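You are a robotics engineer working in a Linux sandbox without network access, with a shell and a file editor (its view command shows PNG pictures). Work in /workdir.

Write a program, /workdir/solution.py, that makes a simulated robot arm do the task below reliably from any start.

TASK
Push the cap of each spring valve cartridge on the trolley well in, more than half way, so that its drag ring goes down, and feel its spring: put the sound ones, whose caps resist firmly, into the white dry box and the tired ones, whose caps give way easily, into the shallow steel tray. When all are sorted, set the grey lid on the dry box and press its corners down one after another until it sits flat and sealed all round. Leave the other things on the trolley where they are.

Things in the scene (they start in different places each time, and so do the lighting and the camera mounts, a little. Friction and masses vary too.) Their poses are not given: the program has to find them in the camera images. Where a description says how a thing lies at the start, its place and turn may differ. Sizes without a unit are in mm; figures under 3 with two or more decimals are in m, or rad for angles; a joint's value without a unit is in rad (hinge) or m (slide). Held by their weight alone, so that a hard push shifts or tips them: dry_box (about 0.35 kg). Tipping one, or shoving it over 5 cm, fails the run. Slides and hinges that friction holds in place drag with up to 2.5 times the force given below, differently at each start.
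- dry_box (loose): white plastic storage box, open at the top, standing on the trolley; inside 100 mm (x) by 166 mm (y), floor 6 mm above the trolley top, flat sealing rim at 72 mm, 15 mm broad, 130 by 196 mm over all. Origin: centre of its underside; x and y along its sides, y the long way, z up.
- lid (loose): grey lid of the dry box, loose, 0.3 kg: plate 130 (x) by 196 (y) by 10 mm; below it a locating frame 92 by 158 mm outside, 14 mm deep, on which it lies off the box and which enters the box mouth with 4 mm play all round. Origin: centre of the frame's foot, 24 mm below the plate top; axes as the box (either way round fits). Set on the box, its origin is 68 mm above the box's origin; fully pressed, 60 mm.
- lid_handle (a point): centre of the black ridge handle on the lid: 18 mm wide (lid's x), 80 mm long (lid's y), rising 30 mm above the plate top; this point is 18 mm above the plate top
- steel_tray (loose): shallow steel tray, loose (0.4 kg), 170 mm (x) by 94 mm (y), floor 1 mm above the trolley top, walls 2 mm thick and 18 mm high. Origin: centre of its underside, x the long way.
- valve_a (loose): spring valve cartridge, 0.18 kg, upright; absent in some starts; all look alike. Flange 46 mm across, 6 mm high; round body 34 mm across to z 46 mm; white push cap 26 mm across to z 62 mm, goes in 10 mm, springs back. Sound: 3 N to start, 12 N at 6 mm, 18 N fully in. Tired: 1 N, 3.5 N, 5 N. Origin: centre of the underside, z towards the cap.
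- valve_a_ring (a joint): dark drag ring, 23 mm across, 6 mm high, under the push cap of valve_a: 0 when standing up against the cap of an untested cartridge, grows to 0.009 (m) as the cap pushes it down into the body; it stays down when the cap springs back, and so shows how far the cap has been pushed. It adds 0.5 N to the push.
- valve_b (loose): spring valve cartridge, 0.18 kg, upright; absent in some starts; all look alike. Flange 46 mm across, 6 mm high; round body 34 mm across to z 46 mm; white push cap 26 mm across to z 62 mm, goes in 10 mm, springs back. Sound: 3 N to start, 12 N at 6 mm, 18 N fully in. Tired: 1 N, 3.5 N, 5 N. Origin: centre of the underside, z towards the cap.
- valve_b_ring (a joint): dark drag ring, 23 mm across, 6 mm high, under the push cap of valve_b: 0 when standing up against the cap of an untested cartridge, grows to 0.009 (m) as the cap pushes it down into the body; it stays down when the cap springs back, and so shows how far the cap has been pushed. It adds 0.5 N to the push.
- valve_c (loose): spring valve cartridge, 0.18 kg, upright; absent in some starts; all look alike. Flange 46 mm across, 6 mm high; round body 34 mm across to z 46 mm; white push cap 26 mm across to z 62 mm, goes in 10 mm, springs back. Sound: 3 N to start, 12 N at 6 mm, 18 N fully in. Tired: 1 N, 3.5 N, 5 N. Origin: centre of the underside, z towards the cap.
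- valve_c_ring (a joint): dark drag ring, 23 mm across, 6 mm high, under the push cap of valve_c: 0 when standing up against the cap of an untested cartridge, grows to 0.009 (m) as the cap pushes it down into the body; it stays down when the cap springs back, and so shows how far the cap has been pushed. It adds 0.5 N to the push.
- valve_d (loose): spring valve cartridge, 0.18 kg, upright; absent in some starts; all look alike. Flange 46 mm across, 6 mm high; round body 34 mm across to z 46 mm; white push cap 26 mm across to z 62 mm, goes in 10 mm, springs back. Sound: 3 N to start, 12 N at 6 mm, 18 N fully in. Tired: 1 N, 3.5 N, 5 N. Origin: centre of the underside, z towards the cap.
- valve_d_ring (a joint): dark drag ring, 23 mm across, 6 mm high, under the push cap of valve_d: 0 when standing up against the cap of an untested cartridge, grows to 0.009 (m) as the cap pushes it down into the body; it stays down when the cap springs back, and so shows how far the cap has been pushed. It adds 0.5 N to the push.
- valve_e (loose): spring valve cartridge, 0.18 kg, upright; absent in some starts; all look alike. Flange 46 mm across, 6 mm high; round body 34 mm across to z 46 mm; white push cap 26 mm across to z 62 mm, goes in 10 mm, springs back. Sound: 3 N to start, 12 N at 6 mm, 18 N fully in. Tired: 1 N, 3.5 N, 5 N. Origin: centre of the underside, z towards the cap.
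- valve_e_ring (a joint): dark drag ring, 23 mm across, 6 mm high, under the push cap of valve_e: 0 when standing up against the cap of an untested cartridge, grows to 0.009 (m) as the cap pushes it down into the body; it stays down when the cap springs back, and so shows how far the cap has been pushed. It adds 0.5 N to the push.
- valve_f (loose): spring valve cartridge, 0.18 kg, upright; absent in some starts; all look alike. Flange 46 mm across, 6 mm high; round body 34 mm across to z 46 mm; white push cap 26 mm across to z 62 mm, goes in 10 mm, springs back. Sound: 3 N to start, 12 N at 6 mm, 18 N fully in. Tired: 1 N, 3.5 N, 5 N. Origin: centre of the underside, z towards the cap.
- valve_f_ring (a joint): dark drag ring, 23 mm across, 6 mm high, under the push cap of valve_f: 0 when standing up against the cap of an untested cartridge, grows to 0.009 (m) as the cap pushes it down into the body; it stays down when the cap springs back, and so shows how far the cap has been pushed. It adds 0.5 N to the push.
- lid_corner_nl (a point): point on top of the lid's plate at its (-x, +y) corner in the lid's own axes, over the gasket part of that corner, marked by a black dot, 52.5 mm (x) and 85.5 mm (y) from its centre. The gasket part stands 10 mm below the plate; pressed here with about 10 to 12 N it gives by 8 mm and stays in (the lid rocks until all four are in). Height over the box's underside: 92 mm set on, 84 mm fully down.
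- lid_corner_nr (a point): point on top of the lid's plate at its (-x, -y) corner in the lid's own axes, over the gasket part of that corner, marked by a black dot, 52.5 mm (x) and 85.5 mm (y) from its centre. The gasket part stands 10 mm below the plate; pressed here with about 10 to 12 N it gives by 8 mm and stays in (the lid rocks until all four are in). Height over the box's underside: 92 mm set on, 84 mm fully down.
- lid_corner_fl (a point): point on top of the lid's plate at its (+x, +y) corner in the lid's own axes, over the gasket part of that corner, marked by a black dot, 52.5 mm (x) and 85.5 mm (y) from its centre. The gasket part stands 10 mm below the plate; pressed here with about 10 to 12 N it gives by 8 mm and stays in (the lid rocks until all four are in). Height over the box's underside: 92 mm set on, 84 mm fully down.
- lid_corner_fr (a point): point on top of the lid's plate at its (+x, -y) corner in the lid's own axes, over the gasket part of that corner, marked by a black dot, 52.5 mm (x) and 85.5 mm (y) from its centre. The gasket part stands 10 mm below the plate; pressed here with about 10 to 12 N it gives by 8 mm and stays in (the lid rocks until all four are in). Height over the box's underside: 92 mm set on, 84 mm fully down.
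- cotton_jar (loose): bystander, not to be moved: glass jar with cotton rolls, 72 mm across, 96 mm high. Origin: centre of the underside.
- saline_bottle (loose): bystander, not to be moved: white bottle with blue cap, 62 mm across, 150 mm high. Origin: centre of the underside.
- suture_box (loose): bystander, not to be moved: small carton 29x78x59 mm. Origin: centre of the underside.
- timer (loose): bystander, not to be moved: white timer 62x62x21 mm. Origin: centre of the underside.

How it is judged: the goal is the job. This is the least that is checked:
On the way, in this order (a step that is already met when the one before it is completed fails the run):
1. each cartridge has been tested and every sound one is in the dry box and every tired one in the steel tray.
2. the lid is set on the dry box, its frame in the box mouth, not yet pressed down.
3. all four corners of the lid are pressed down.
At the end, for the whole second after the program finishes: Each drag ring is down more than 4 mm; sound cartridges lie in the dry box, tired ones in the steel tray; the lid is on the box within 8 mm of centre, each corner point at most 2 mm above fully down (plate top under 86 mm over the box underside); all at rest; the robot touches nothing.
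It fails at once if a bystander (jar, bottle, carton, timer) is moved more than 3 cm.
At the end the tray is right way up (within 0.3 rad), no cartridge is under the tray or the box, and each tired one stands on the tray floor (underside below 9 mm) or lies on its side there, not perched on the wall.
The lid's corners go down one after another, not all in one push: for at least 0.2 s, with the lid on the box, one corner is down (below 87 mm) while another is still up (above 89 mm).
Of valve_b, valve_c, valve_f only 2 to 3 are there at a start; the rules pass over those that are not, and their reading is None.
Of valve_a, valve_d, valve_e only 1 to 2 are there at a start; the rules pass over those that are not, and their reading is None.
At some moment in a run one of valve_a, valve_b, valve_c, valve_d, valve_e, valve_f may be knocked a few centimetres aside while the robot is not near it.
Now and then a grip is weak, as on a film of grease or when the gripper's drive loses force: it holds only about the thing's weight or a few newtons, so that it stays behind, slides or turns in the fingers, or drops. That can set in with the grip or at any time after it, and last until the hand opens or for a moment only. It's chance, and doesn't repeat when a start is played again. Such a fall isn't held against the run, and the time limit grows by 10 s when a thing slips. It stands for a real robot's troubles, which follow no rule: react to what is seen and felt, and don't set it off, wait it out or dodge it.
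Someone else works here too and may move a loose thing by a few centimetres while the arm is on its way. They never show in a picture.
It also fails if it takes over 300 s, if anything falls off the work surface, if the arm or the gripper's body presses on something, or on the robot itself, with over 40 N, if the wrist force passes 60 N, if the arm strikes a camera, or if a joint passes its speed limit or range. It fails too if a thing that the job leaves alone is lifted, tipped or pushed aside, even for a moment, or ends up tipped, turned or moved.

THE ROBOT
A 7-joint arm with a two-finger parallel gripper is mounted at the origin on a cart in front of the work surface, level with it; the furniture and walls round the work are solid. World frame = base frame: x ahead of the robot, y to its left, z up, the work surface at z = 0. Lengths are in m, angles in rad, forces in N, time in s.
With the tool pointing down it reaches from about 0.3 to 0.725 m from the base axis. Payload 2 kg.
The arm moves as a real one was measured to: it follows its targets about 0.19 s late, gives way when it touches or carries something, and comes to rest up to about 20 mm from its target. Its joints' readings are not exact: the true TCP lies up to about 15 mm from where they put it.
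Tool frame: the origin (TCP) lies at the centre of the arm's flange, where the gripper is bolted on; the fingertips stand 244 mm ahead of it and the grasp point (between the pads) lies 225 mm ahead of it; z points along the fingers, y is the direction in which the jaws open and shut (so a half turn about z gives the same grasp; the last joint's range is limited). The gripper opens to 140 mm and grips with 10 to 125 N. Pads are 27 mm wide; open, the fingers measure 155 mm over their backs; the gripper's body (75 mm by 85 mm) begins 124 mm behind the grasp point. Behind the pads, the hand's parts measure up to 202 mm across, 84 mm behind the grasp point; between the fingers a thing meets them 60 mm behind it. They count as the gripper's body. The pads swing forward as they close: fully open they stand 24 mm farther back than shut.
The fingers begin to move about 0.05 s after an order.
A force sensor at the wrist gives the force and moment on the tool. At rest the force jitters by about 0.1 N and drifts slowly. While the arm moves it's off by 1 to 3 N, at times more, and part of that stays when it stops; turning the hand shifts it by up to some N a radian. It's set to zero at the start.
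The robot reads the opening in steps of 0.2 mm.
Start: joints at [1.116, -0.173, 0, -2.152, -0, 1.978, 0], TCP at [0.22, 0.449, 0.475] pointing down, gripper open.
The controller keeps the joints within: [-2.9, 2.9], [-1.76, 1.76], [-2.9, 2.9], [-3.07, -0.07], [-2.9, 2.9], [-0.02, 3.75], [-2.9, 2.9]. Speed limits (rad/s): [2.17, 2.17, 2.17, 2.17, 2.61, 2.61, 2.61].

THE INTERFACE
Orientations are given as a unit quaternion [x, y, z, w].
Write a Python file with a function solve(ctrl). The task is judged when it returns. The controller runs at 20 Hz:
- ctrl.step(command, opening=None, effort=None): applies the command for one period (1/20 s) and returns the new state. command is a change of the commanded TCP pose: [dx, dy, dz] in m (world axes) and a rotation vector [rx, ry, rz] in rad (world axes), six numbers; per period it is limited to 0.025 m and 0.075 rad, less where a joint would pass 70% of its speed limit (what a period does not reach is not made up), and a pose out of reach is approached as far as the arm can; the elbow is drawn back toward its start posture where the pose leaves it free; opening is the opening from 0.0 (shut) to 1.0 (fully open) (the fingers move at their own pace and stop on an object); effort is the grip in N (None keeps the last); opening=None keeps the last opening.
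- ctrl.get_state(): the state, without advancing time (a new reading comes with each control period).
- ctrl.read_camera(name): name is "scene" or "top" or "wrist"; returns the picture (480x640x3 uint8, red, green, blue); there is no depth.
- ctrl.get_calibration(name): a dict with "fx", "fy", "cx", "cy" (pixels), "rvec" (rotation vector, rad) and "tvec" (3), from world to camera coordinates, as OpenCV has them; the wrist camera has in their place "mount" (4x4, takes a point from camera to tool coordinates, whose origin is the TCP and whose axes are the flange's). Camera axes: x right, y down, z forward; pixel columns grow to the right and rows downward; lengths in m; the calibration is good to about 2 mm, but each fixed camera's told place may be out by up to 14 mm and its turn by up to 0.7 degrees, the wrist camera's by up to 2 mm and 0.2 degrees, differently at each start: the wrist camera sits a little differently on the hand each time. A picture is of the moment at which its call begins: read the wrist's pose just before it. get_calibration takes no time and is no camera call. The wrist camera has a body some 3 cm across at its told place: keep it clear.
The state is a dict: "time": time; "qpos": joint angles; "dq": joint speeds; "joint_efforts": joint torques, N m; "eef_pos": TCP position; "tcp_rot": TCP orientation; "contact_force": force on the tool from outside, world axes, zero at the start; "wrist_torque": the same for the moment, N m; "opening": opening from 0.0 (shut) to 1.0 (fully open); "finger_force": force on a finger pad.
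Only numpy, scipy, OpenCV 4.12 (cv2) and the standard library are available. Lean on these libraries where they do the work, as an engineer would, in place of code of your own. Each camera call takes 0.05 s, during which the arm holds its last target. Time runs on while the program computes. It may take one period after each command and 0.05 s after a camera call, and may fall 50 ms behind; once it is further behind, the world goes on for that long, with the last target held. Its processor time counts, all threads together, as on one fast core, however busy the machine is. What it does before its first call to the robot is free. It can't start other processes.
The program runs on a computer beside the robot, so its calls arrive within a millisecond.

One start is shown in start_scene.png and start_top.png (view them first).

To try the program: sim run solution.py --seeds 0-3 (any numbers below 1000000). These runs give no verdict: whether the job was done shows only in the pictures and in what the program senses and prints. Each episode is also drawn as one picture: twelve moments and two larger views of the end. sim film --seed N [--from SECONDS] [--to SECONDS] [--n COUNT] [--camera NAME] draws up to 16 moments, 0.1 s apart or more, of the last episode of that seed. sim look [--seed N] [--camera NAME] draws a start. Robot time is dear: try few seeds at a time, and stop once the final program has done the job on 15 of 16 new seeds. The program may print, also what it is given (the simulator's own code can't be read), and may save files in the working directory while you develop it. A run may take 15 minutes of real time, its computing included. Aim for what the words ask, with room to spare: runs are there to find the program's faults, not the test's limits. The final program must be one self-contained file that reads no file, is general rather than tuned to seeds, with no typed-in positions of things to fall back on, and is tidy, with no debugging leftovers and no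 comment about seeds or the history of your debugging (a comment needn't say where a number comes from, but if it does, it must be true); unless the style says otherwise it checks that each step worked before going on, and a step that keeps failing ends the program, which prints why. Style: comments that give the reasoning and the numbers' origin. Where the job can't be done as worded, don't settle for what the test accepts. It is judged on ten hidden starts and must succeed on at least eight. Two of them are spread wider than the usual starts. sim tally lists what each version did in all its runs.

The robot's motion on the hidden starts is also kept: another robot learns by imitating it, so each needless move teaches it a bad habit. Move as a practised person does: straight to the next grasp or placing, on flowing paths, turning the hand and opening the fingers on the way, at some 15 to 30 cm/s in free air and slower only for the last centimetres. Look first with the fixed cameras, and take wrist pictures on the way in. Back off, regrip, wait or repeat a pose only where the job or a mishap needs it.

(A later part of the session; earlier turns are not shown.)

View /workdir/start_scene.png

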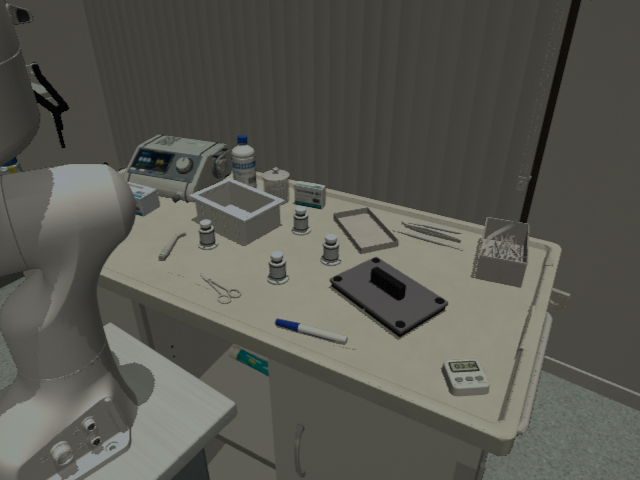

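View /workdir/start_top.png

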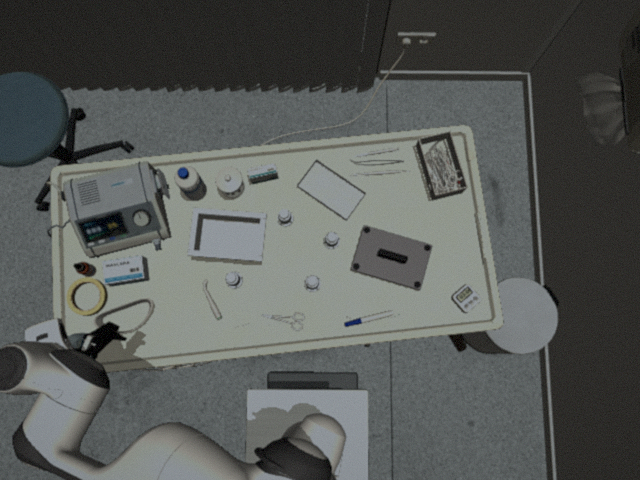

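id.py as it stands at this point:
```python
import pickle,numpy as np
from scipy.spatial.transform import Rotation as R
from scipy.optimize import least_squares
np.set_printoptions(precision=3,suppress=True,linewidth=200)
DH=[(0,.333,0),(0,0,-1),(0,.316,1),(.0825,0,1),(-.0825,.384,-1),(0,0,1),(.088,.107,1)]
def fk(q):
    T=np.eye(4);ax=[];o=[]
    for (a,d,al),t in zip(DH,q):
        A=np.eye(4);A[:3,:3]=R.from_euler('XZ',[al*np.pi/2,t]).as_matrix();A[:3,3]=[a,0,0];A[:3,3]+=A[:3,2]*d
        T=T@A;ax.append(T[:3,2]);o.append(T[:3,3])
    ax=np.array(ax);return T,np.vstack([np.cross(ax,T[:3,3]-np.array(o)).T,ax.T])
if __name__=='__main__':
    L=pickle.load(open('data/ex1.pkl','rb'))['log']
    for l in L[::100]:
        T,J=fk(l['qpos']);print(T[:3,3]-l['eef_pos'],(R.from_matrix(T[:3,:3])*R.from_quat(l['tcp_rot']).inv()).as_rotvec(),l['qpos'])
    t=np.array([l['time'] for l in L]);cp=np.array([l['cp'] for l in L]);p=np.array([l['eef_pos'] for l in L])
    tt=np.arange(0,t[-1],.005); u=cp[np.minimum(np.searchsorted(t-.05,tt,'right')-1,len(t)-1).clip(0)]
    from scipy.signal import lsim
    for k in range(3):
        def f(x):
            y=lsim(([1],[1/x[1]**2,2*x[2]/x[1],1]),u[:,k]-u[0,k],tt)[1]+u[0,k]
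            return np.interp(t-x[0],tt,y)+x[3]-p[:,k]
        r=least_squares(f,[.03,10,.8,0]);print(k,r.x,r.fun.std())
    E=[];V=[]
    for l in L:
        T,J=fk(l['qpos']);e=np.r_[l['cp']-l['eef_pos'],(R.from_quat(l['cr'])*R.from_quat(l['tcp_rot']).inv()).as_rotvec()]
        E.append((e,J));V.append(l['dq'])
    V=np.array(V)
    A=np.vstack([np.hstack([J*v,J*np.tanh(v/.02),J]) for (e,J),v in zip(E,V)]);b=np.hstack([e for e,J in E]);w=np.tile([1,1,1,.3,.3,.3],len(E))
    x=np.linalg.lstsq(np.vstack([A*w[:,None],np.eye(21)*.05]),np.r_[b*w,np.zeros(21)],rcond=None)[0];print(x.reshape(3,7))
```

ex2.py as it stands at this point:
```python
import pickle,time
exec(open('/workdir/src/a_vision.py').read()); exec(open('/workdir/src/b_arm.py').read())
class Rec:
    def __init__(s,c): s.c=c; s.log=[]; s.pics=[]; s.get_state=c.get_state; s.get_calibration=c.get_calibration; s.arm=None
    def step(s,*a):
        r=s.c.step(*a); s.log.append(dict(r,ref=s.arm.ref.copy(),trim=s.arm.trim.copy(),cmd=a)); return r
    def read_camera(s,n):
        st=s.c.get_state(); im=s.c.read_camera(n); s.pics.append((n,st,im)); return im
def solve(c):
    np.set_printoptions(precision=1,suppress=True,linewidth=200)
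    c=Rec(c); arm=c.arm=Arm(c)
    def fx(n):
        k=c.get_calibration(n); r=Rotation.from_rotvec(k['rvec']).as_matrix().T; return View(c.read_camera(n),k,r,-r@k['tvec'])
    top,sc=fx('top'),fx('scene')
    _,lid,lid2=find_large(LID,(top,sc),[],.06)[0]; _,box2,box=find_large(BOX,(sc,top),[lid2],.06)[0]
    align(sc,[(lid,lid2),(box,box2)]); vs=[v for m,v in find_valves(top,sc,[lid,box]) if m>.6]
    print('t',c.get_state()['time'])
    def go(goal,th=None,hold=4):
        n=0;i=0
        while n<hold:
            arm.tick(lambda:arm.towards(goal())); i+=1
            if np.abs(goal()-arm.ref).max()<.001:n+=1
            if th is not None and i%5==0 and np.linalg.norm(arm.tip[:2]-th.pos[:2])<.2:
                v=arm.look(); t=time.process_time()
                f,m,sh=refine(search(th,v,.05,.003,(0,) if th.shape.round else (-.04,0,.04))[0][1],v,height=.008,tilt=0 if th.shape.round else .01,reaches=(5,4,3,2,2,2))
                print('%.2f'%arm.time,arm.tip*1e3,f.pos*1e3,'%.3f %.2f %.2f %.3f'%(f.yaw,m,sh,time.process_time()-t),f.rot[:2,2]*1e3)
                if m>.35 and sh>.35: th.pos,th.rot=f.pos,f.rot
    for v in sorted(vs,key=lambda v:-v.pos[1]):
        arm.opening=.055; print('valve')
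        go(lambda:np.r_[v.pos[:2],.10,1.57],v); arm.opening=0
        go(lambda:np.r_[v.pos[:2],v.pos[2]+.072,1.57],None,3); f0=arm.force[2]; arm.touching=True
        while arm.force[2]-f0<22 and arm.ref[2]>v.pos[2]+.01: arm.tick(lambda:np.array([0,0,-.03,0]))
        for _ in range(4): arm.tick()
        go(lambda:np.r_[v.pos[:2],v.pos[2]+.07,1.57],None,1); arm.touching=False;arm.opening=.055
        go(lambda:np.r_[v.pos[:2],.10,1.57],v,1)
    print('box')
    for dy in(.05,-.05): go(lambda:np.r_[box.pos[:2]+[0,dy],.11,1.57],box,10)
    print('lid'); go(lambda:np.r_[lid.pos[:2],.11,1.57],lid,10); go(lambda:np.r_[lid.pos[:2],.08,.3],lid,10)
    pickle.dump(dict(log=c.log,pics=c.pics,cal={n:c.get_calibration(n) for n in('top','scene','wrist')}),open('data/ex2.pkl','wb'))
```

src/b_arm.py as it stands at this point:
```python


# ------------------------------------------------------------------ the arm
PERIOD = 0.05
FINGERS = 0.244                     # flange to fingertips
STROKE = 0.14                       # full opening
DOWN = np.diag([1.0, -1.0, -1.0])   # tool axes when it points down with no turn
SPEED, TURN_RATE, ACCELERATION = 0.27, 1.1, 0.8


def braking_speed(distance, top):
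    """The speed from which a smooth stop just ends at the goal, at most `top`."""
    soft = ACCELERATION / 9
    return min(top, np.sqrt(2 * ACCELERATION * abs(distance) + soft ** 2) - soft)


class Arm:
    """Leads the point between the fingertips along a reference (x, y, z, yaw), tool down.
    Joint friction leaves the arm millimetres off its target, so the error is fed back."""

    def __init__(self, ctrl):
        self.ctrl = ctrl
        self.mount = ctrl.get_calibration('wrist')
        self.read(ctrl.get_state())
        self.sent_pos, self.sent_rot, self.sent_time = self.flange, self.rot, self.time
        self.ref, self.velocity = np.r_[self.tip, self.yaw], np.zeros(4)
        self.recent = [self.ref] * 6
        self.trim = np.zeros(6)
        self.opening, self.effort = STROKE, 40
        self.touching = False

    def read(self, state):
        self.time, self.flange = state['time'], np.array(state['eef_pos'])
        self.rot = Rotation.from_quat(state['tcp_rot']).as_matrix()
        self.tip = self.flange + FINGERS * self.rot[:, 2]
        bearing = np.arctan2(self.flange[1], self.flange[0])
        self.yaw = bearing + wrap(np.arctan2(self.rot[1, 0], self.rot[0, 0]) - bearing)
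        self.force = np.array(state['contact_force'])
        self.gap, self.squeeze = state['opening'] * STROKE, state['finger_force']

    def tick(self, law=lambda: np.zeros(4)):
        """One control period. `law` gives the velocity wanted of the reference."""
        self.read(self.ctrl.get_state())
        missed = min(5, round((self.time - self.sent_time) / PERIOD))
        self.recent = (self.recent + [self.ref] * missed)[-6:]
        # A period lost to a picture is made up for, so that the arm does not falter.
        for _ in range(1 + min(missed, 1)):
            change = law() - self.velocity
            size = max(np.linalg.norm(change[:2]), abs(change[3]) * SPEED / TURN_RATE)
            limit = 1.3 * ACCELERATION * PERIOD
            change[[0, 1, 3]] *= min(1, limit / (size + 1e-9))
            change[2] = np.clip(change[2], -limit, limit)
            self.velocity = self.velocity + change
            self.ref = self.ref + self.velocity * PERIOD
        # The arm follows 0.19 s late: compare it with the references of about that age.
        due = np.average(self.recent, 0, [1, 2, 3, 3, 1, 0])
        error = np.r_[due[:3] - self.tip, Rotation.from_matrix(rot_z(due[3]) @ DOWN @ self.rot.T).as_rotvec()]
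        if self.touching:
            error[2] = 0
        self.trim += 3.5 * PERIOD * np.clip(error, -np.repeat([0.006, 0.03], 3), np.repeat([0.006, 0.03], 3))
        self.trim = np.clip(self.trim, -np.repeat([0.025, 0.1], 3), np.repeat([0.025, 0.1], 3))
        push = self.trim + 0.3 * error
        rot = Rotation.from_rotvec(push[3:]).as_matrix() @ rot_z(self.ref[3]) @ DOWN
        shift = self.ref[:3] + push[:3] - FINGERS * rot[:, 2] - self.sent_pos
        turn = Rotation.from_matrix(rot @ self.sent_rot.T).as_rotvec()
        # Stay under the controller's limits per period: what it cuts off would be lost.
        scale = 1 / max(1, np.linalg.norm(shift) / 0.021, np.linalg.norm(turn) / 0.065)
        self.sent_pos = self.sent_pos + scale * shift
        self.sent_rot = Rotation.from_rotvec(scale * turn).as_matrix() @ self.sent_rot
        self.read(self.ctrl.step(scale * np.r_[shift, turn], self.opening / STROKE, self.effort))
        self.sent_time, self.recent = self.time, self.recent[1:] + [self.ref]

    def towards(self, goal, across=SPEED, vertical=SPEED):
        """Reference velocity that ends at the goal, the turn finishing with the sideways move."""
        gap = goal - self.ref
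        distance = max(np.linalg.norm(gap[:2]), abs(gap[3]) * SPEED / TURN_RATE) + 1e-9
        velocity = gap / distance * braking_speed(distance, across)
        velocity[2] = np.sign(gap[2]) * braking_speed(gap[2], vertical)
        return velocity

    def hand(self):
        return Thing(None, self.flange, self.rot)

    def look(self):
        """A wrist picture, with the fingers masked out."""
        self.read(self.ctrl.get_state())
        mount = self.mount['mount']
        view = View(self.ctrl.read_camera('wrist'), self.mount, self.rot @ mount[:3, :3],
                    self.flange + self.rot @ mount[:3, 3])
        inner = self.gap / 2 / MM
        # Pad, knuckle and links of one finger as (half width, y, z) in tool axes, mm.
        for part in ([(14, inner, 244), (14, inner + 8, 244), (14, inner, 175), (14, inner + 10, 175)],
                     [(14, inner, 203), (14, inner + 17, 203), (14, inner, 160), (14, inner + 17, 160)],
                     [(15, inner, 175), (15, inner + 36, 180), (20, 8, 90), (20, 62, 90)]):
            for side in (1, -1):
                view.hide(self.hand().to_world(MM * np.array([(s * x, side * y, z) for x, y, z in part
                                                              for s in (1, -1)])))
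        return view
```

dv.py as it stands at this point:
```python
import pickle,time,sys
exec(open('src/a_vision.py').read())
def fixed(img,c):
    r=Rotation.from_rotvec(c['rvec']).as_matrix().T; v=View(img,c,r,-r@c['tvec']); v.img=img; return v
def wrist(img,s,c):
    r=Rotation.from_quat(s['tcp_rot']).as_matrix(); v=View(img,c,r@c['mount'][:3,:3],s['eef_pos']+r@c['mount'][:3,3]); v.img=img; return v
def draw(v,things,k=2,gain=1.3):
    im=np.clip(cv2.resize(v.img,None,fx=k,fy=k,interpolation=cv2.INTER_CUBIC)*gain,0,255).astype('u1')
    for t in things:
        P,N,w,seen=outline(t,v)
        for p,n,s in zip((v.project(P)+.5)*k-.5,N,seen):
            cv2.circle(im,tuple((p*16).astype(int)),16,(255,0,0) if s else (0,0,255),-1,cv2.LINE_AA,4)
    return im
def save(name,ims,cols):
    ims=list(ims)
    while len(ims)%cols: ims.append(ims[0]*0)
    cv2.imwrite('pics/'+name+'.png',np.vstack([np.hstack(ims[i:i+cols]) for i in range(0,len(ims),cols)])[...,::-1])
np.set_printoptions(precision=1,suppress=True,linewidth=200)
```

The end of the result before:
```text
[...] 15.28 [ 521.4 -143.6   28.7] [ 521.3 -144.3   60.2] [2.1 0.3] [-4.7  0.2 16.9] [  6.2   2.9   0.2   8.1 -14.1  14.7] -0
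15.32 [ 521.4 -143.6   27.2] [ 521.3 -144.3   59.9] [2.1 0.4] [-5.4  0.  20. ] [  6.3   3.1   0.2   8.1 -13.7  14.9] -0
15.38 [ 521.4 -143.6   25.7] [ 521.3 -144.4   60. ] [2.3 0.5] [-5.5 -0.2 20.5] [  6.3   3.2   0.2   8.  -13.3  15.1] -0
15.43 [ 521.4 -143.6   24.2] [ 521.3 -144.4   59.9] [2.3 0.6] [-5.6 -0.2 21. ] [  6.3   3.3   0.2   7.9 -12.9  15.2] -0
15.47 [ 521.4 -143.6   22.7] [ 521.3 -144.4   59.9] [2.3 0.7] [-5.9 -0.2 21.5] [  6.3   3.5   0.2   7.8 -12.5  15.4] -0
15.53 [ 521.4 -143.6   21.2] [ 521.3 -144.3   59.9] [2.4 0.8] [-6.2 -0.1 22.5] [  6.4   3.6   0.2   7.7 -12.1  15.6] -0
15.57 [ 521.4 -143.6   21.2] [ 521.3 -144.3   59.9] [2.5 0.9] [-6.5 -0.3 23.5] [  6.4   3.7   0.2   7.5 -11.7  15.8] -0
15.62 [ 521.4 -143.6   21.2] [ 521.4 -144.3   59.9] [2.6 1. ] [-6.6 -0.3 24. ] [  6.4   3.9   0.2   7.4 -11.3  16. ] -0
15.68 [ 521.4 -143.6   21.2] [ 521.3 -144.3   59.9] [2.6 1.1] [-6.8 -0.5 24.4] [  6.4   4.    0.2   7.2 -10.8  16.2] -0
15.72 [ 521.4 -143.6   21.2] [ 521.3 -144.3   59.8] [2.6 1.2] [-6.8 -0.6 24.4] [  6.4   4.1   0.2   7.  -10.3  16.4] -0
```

```bash
cd /workdir; cat > id2.py <<'E'
import pickle,numpy as np
from scipy.spatial.transform import Rotation as R
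from scipy.optimize import least_squares
np.set_printoptions(precision=3,suppress=True,linewidth=200)
DH=[(0,.333,0),(0,0,-1),(0,.316,1),(.0825,0,1),(-.0825,.384,-1),(0,0,1),(.088,.107,1)]
MS=[4.97,.647,3.23,3.59,1.23,1.67,2.0]
CM=np.array([(0.0039,0.0021,-0.0476),(-0.0031,-0.0287,0.0035),(0.0275,0.0393,-0.0665),(-0.0532,0.1044,0.0275),(-0.012,0.0411,-0.0384),(0.0601,-0.0141,-0.0105),(0,0,.04)])
def fk(q,mass=True):
    T=np.eye(4);ax=[];o=[];c=[]
    for (a,d,al),t,cm in zip(DH,q,CM):
        ca,sa=(1,0) if al==0 else (0,al); ct,st=np.cos(t),np.sin(t)
        T=T@np.array([[ct,-st,0,a],[st*ca,ct*ca,-sa,-sa*d],[st*sa,ct*sa,ca,ca*d],[0,0,0,1]]);ax.append(T[:3,2]);o.append(T[:3,3]);c.append(T[:3,3]+T[:3,:3]@cm)
    ax=np.array(ax);o=np.array(o);M=np.eye(7)*.1
    if mass:
      for i in range(7):
        Jv=np.cross(ax,c[i]-o).T*(np.arange(7)<=i);Jw=ax.T*(np.arange(7)<=i);M+=MS[i]*Jv.T@Jv+.006*MS[i]*Jw.T@Jw
    return T,np.vstack([np.cross(ax,T[:3,3]-o).T,ax.T]),M
def load(f):
    L=pickle.load(open(f,'rb'))['log']
    if 'cp' not in L[0]:
        p=np.array([0.21974552, 0.44939573, 0.47325382]);r=R.from_quat([ 0.84831274,  0.52949243, -0.00153327,  0.00095593])
        for l in L:
            p=p+l['cmd'][0][:3];r=R.from_rotvec(l['cmd'][0][3:])*r;l['cp']=p;l['cr']=r.as_quat()
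    t=np.array([l['time'] for l in L]);q=np.array([l['qpos'] for l in L]);dq=np.array([l['dq'] for l in L])
    F=[fk(x) for x in q];cp=np.array([l['cp'] for l in L]);cr=R.from_quat([l['cr'] for l in L])
    return dict(t=t,q=q,dq=dq,ddq=np.gradient(dq,t,axis=0),J=np.array([f[1] for f in F]),M=np.array([f[2] for f in F]),cp=cp,cr=cr,p=np.array([l['eef_pos'] for l in L]),r=R.from_quat([l['tcp_rot'] for l in L]),F=np.array([l['contact_force'] for l in L]))
if __name__=='__main__':
    from scipy.spatial.transform import Slerp
    D=[load('data/ex1.pkl'),load('data/ex2.pkl')]
    x0=np.r_[.05,400,15,37,2,[40,30,50,25,35,25,10],[4,6,5,5,3,2,1],[.8,1,.8,1,.6,.4,.4],np.zeros(7),1,.01]
    def f(x,pr=True):
        out=[]
        for d in D:
            tt=np.clip(d['t']-x[0],d['t'][0],d['t'][-1])
            # command is held through skipped periods
            ts=np.r_[d['t'],d['t']-.0499];o=np.argsort(ts);idx=np.r_[np.arange(len(d['t'])),np.maximum(np.arange(len(d['t']))-1,0)][o];ts=ts[o]
            cp=np.stack([np.interp(tt,ts,d['cp'][idx,k]) for k in range(3)],1);cr=Slerp(ts,d['cr'][idx])(tt)
            e=np.c_[cp-d['p'],(cr*d['r'].inv()).as_rotvec()];J=d['J'];Jt=J.transpose(0,2,1)
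            K=Jt@np.diag(np.repeat(x[1:3],3))@J+np.diag(x[5:12]);B=Jt@np.diag(np.repeat(x[3:5],3))@J+np.diag(x[12:19])
            Fz=d['F']*(d['F'][:,2:]>3.5);W=np.c_[Fz,np.cross([0,0,-.244],Fz)]
            tau=(x[33]*d['M']@d['ddq'][...,None]+B@d['dq'][...,None]-Jt@W[...,None])[...,0]+x[19:26]*np.tanh(d['dq']/x[34])+x[26:33]
            r=(e-(J@np.linalg.solve(K,tau[...,None]))[...,0])*np.repeat([1e3,250],3)
            mv=np.minimum(np.linalg.norm(d['dq'],axis=1)/.15,1)
            out.append(r*(.15+mv[:,None]))
        out=np.vstack(out)
        return np.r_[out.ravel(),(x-x0)/np.maximum(abs(x0),.3)*8] if pr else out
    r=least_squares(f,x0,x_scale=np.maximum(abs(x0),.05),loss='soft_l1');x=r.x
    print(x[:5],x[5:12],x[12:19],x[19:26],x[26:33],x[33:],f(x,0).std(0),f(x0,0).std(0),sep='\n');np.save('data/plant.npy',x)
    d=D[1];print(d['q'][::25])
E
OMP_NUM_THREADS=1 python3 id2.py
```

```text
[  0.078 435.914  21.52   37.589   2.692]
[29.021 25.246 41.042 28.846 45.02  19.8   15.624]
[4.611 5.621 2.87  6.06  2.83  0.963 1.599]
[0.797 1.232 0.815 1.036 1.143 0.747 0.85 ]
[-0.017 -1.261 -0.017  0.728 -0.301  0.11   0.069]
[0.938 0.008]
[1.869 1.207 1.371 1.622 1.683 1.956]
[2.891 3.701 2.432 1.799 2.233 3.448]
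[[ 1.116 -0.171  0.    -2.153  0.     1.978  0.   ]
 [ 0.783  0.107 -0.258 -2.177  0.033  2.306 -0.907]
 [ 0.426  0.475 -0.209 -1.66   0.12   2.114 -1.398]
 [ 0.374  0.473 -0.143 -1.74   0.084  2.215 -1.374]
 [ 0.332  0.475 -0.095 -1.743  0.056  2.224 -1.356]
 [ 0.291  0.384 -0.074 -1.765  0.028  2.131 -1.345]
 [ 0.125  0.001 -0.133 -2.326  0.001  2.335 -1.579]
 [ 0.082  0.08  -0.089 -2.313  0.003  2.393 -1.581]
 [ 0.056  0.083 -0.065 -2.32   0.008  2.409 -1.585]
 [-0.084  0.021 -0.132 -2.277  0.012  2.3   -1.782]
 [-0.151  0.128 -0.118 -2.204  0.012  2.324 -1.851]
 [-0.191  0.145 -0.08  -2.234  0.017  2.381 -1.852]
 [-0.207  0.132 -0.061 -2.227  0.017  2.366 -1.852]
 [-0.086 -0.009  0.105 -2.286  0.005  2.259 -1.563]
 [ 0.254  0.215  0.251 -2.013 -0.06   2.218 -1.033]
 [ 0.23   0.059  0.091 -2.205 -0.011  2.263 -1.241]
 [ 0.05  -0.005 -0.127 -2.279  0.004  2.274 -1.649]
 [-0.255  0.267 -0.217 -1.938  0.068  2.193 -2.078]
 [-0.262  0.277 -0.204 -2.002  0.076  2.276 -1.046]]
```

```bash
cd /workdir; cat > plant.py <<'E'
import numpy as np
from id2 import fk,R,load
X=np.load('data/plant.npy');Q0=np.array([1.116,-.173,0,-2.152,0,1.978,0])
class Plant:
    def __init__(s,fs=1,kn=.02,delay=.06):
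        s.q=Q0.copy();s.dq=np.zeros(7);s.qc=Q0.copy();T=fk(Q0)[0];s.p=T[:3,3].copy();s.r=T[:3,:3].copy();s.t=0;s.h=[(-1,Q0.copy())];s.f=X[19:26]*fs;s.kn=kn;s.delay=delay;s.tr=[]
    def get_calibration(s,n): return None
    def get_state(s):
        T=fk(s.q,0)[0];return dict(time=s.t,qpos=s.q.copy(),dq=s.dq.copy(),eef_pos=T[:3,3],tcp_rot=R.from_matrix(T[:3,:3]).as_quat(),contact_force=np.zeros(3),opening=.4,finger_force=0)
    def adv(s):
        T,J,M=fk(s.q);K=J.T@np.diag(np.repeat(X[1:3],3))@J+np.diag(X[5:12]);B=J.T@np.diag(np.repeat(X[3:5],3))@J+np.diag(X[12:19]);dt=.005;A=M*X[33]+dt*B
        for _ in range(10):
            qc=[h for t,h in s.h if t<=s.t-s.delay+1e-9][-1]
            b=M@s.dq*X[33]+dt*(K@(qc-s.q)-X[26:33]*.7);v=s.dq.copy()
            for it in range(8):
                for j in range(7):
                    r=b[j]-A[j]@v+A[j,j]*v[j];v[j]=np.sign(r)*max(abs(r)-dt*s.f[j],0)/A[j,j]
            s.dq=v;s.q=s.q+dt*v;s.t+=dt
    def step(s,c,o=None,e=None):
        s.p=s.p+c[:3];s.r=R.from_rotvec(c[3:]).as_matrix()@s.r
        for i in range(3):
            T,J,_=fk(s.qc,0);Jp=np.linalg.pinv(J);s.qc=s.qc+Jp@np.r_[s.p-T[:3,3],R.from_matrix(s.r@T[:3,:3].T).as_rotvec()]+(i==0)*s.kn*(np.eye(7)-Jp@J)@(Q0-s.qc)
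        s.h=s.h[-6:]+[(s.t,s.qc.copy())];s.adv();return s.get_state()
if __name__=='__main__':
    d=load('data/ex1.pkl')
    for kn,dl,fs in((.02,.06,1),(.04,.06,1),(.08,.06,1),(.04,.08,1),(.04,.1,1),(.04,.08,.8),(.04,.08,1.2)):
        P=Plant(fs,kn,dl);E=[]
        for i,t in enumerate(d['t']):
            while P.t<t-.06:P.adv()
            s=P.step(np.r_[d['cp'][i]-P.p,(d['cr'][i]*R.from_matrix(P.r).inv()).as_rotvec()])
            E.append(np.r_[s['eef_pos']-d['p'][i],(R.from_quat(s['tcp_rot'])*d['r'][i].inv()).as_rotvec(),s['qpos'][2]-d['q'][i,2]])
        print(kn,dl,fs,np.sqrt(np.mean(np.square(E),0))*1e3)
E
OMP_NUM_THREADS=1 python3 plant.py
```

```text
0.02 0.06 1 [  2.721   5.129   2.258   6.173   4.165  18.605 421.793]
0.04 0.06 1 [  2.718   5.131   2.257   6.154   4.168  18.598 415.92 ]
0.08 0.06 1 [  2.722   5.135   2.269   6.205   4.184  18.547 413.139]
0.04 0.08 1 [  1.893   3.091   1.904   6.161   4.177  11.942 415.732]
0.04 0.1 1 [  1.301   1.416   1.795   6.186   4.211   7.432 415.556]
0.04 0.08 0.8 [  2.054   3.31    1.884   5.638   5.653  12.842 415.276]
0.04 0.08 1.2 [  1.999   2.991   2.023   7.633   4.139  12.66  416.168]
```

```bash
cd /workdir; sed -i 's/@(Q0-s.qc)/[:,2]*(-s.qc[2])/; s/in ((.02,.06,1).*/in ((.02,.1,1),(.04,.1,1),(.08,.1,1),(.05,.11,1),(.05,.11,.85),(.05,.11,1.15),(.05,.12,1)):/' plant.py;  OMP_NUM_THREADS=1 python3 plant.py
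```

```text
0.02 0.06 1 [ 2.408  5.033  2.004  2.677  2.901 17.177 85.32 ]
0.04 0.06 1 [ 2.341  4.991  1.98   1.493  2.599 16.964 10.165]
0.08 0.06 1 [ 2.264  4.928  1.983  2.84   2.474 17.601 72.544]
0.04 0.08 1 [1.392 2.862 1.52  1.386 2.633 9.411 8.796]
0.04 0.1 1 [0.554 0.83  1.337 1.339 2.705 2.357 7.772]
0.04 0.08 0.8 [ 1.851  3.172  1.862  3.358  4.488 11.966 10.765]
0.04 0.08 1.2 [1.452 2.668 1.624 3.388 3.768 8.472 7.874]
```

```bash
cd /workdir; python3 - <<'E'
s=open('src/b_arm.py').read()
def rep(a,b):
    global s
    assert a in s,a
    s=s.replace(a,b)
rep('''

def braking_speed''','''# The arm's links (a, d, twist in quarter turns); they reproduce the told TCP pose.
LINKS = [(0, 0.333, 0), (0, 0, -1), (0, 0.316, 1), (0.0825, 0, 1), (-0.0825, 0.384, -1), (0, 0, 1), (0.088, 0.107, 1)]
# Fitted to logged motion: stiffness at the tool and in the joints, and the joints' friction.
TOOL_STIFFNESS = np.diag([435.0] * 3 + [21.0] * 3)
JOINT_STIFFNESS = np.diag([29.0, 25, 41, 29, 45, 20, 16])
JOINT_FRICTION = np.array([0.8, 1.2, 0.8, 1.0, 1.1, 0.75, 0.85])
P=dict(ff=.9,dl=.002,ki=2.5,kp=.3,w=[0,1,2,3,2,1,0],ke=0,kr=2.5,vs=.1,dec=0)


def jacobian(joints):
    pose, axes, origins = np.eye(4), [], []
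    for (a, d, twist), angle in zip(LINKS, joints):
        link = np.eye(4)
        link[:3, :3] = Rotation.from_euler('XZ', [twist * np.pi / 2, angle]).as_matrix()
        link[:3, 3] = [a, 0, 0] + d * link[:3, 2]
        pose = pose @ link
        axes.append(pose[:3, 2])
        origins.append(pose[:3, 3])
    return np.vstack([np.cross(axes, pose[:3, 3] - origins).T, np.transpose(axes)])


def braking_speed''')
rep("self.recent = [self.ref] * 6","self.recent = [self.ref] * 7\n        self.sliding = np.zeros(7)")
rep("[-6:]","[-7:]")
rep("self.time, self.flange = state['time'], np.array(state['eef_pos'])","self.time, self.flange, self.joints = state['time'], np.array(state['eef_pos']), state['qpos']")
a=s.index("        due = np.av");b=s.index("        turn = Rotation.from_matrix(rot @")
s=s[:a]+'''        due = np.average(self.recent, 0, P['w'])
        error = np.r_[due[:3] - self.tip, Rotation.from_matrix(rot_z(due[3]) @ DOWN @ self.rot.T).as_rotvec()]
        if self.touching:
            error[2] = 0
        error[:3] -= np.cross(error[3:], FINGERS * self.rot[:, 2])
        calm = 1 / (1 + np.linalg.norm(self.recent[-1][:3] - self.recent[0][:3]) / .3 / P['vs'])
        self.trim += np.repeat([P['ki'],P['kr']],3) * calm * PERIOD * error
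        J = jacobian(self.joints)
        inverse = np.linalg.pinv(J)
        rates = inverse @ (np.r_[self.velocity[:3], 0, 0, self.velocity[3]] + P['ke'] * error*calm)
        rates -= 0.8 * self.joints[2] * (np.eye(7) - inverse @ J)[2]
        self.sliding = np.clip(self.sliding*(1-P['dec']) + rates * PERIOD / P['dl'], -1, 1)
        drag = J @ np.linalg.solve(J.T @ TOOL_STIFFNESS @ J + JOINT_STIFFNESS, P['ff'] * JOINT_FRICTION * self.sliding)
        push = self.trim + P['kp'] * error + drag
        rot = Rotation.from_rotvec(push[3:]).as_matrix() @ rot_z(self.ref[3]) @ DOWN
        shift = self.ref[:3] + push[:3] + [0, 0, FINGERS] - self.sent_pos
'''+s[b:]
open('src/b_arm.py','w').write(s)
E
cat > tune.py <<'E'
exec(open('src/a_vision.py').read()); exec(open('src/b_arm.py').read())
from plant import Plant
from multiprocessing import Pool
np.set_printoptions(precision=1,suppress=True,linewidth=200)
def run(a):
    p,fs,seed,show=a;P.update(p);c=Plant(fs,.04,.1);arm=Arm(c);rng=np.random.default_rng(seed);E=[];jerk=[]
    def go(g,vz=SPEED,pics=False,tol=.002):
        i=0
        while np.abs(g-arm.ref)[:3].max()>tol or abs(g-arm.ref)[3]>.02:
            arm.tick(lambda:arm.towards(g,vertical=vz));i+=1
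            if show:print('%.2f'%c.t,(arm.ref-g)[:3]*1e3,(arm.tip-g[:3])*1e3,arm.rot[:2,2]*1e3,arm.trim*1e3)
            if pics and i%5==0:c.adv()
            if not pics: E.append((1,np.linalg.norm(arm.tip[:2]-g[:2]),np.linalg.norm(arm.rot[:2,2]),0))
    for k in range(6):
        g=np.r_[rng.uniform(.42,.66),rng.uniform(-.25,.25),.10,1.57+rng.uniform(-.4,.4)]
        go(g,pics=True)
        for i in range(4): arm.tick(lambda:arm.towards(g))
        E.append((0,np.linalg.norm(arm.tip[:2]-g[:2]),np.linalg.norm(arm.rot[:2,2]),abs(arm.tip[2]-g[2])))
        g=g+[*rng.normal(0,.001,2),-.06,0];n=len(E);go(g,.1);E=E[:n]+E[n+4:]
        for i in range(4): arm.tick(lambda:arm.towards(g))
        E.append((2,np.linalg.norm(arm.tip[:2]-g[:2]),np.linalg.norm(arm.rot[:2,2]),abs(arm.tip[2]-g[2])))
        for i in range(6): arm.tick(lambda:arm.towards(g))
        E.append((3,np.linalg.norm(arm.tip[:2]-g[:2]),np.linalg.norm(arm.rot[:2,2]),abs(arm.tip[2]-g[2])))
        go(g+[0,0,.06,0],tol=.02)
    return np.array(E)
def ev(p):
    E=np.vstack(pool.map(run,[(p,fs,i,0) for i,fs in enumerate((.8,1,1,1.2))]))
    m=np.array([np.sqrt((E[E[:,0]==k,1:]**2).mean(0)) for k in range(4)])*1e3
    return (m*[1,.08,.5]).sum(),m
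if __name__=='__main__':
    pool=Pool(4);best=dict(P);bs,m=ev(best);print(bs,m.ravel());print(ev(dict(best,ff=0)))
    opts=dict(ff=[.7,1,1.1],w=[[0,1,2,2,1,0,0],[0,0,1,2,2,1,0],[1,2,3,3,2,0,0],[0,0,1,3,3,0,0],[0,1,3,4,2,0,0]],dl=[.001,.004,.008],ke=[2,5,10],ki=[1.5,3.5,5],kr=[1,4],kp=[0,.6,.9],vs=[.02,.05,.3],dec=[.05,.2])
    for rnd in range(2):
      for k,vs in opts.items():
        for v in vs:
            s,m=ev(dict(best,**{k:v}))
            if s<bs-.03:bs=s;best[k]=v;print(k,v,'%.2f'%s,m.ravel(),flush=True)
    print(best)
E
time OMP_NUM_THREADS=1 python3 tune.py
```

```text
11.578145979836634 [2.5 4.3 1.7 1.5 4.4 0.  1.3 5.  2.8 1.3 3.5 2.7]
(np.float64(19.28213446220321), array([[ 3.8, 13.4,  1.5],
       [ 3.6, 10.5,  0. ],
       [ 2.7, 12.1,  2.2],
       [ 3. ,  6.5,  2.1]]))
w [0, 1, 2, 2, 1, 0, 0] 9.40 [2.3 4.  1.3 1.4 4.2 0.  1.1 5.  1.6 1.1 3.3 1.5]
w [1, 2, 3, 3, 2, 0, 0] 9.18 [2.9 3.9 1.2 1.4 4.1 0.  1.  4.9 0.9 1.  3.2 0.9]
dl 0.008 9.11 [2.7 4.6 1.4 1.5 4.1 0.  1.  4.5 0.9 1.  3.  0.9]
ke 2 8.91 [2.7 4.1 1.3 1.5 3.8 0.  1.  4.3 0.9 0.9 2.8 0.9]
ke 5 8.68 [2.7 3.7 1.3 1.5 3.7 0.  0.9 4.1 0.9 1.  2.8 0.9]
ki 1.5 8.03 [2.2 3.6 1.2 1.4 3.7 0.  0.9 4.1 0.8 0.9 2.7 0.9]
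kr 1 7.98 [2.3 3.8 1.3 1.4 3.5 0.  0.9 3.6 0.8 0.9 3.  0.9]
kp 0.6 7.61 [2.9 3.9 1.4 1.1 3.2 0.  0.6 3.  0.8 0.6 2.3 0.6]
vs 0.02 7.14 [2.5 4.1 1.5 1.1 3.2 0.  0.6 3.  0.8 0.5 2.3 0.7]
dl 0.004 7.06 [2.6 3.7 1.3 1.  3.1 0.  0.7 3.1 0.8 0.4 2.2 0.6]
ke 10 7.00 [2.7 3.7 1.3 1.  3.1 0.  0.7 3.1 0.7 0.4 1.9 0.5]
{'ff': 0.9, 'dl': 0.004, 'ki': 1.5, 'kp': 0.6, 'w': [1, 2, 3, 3, 2, 0, 0], 'ke': 10, 'kr': 1, 'vs': 0.02, 'dec': 0}

real	2m21.207s
user	7m42.548s
sys	0m0.374s
```

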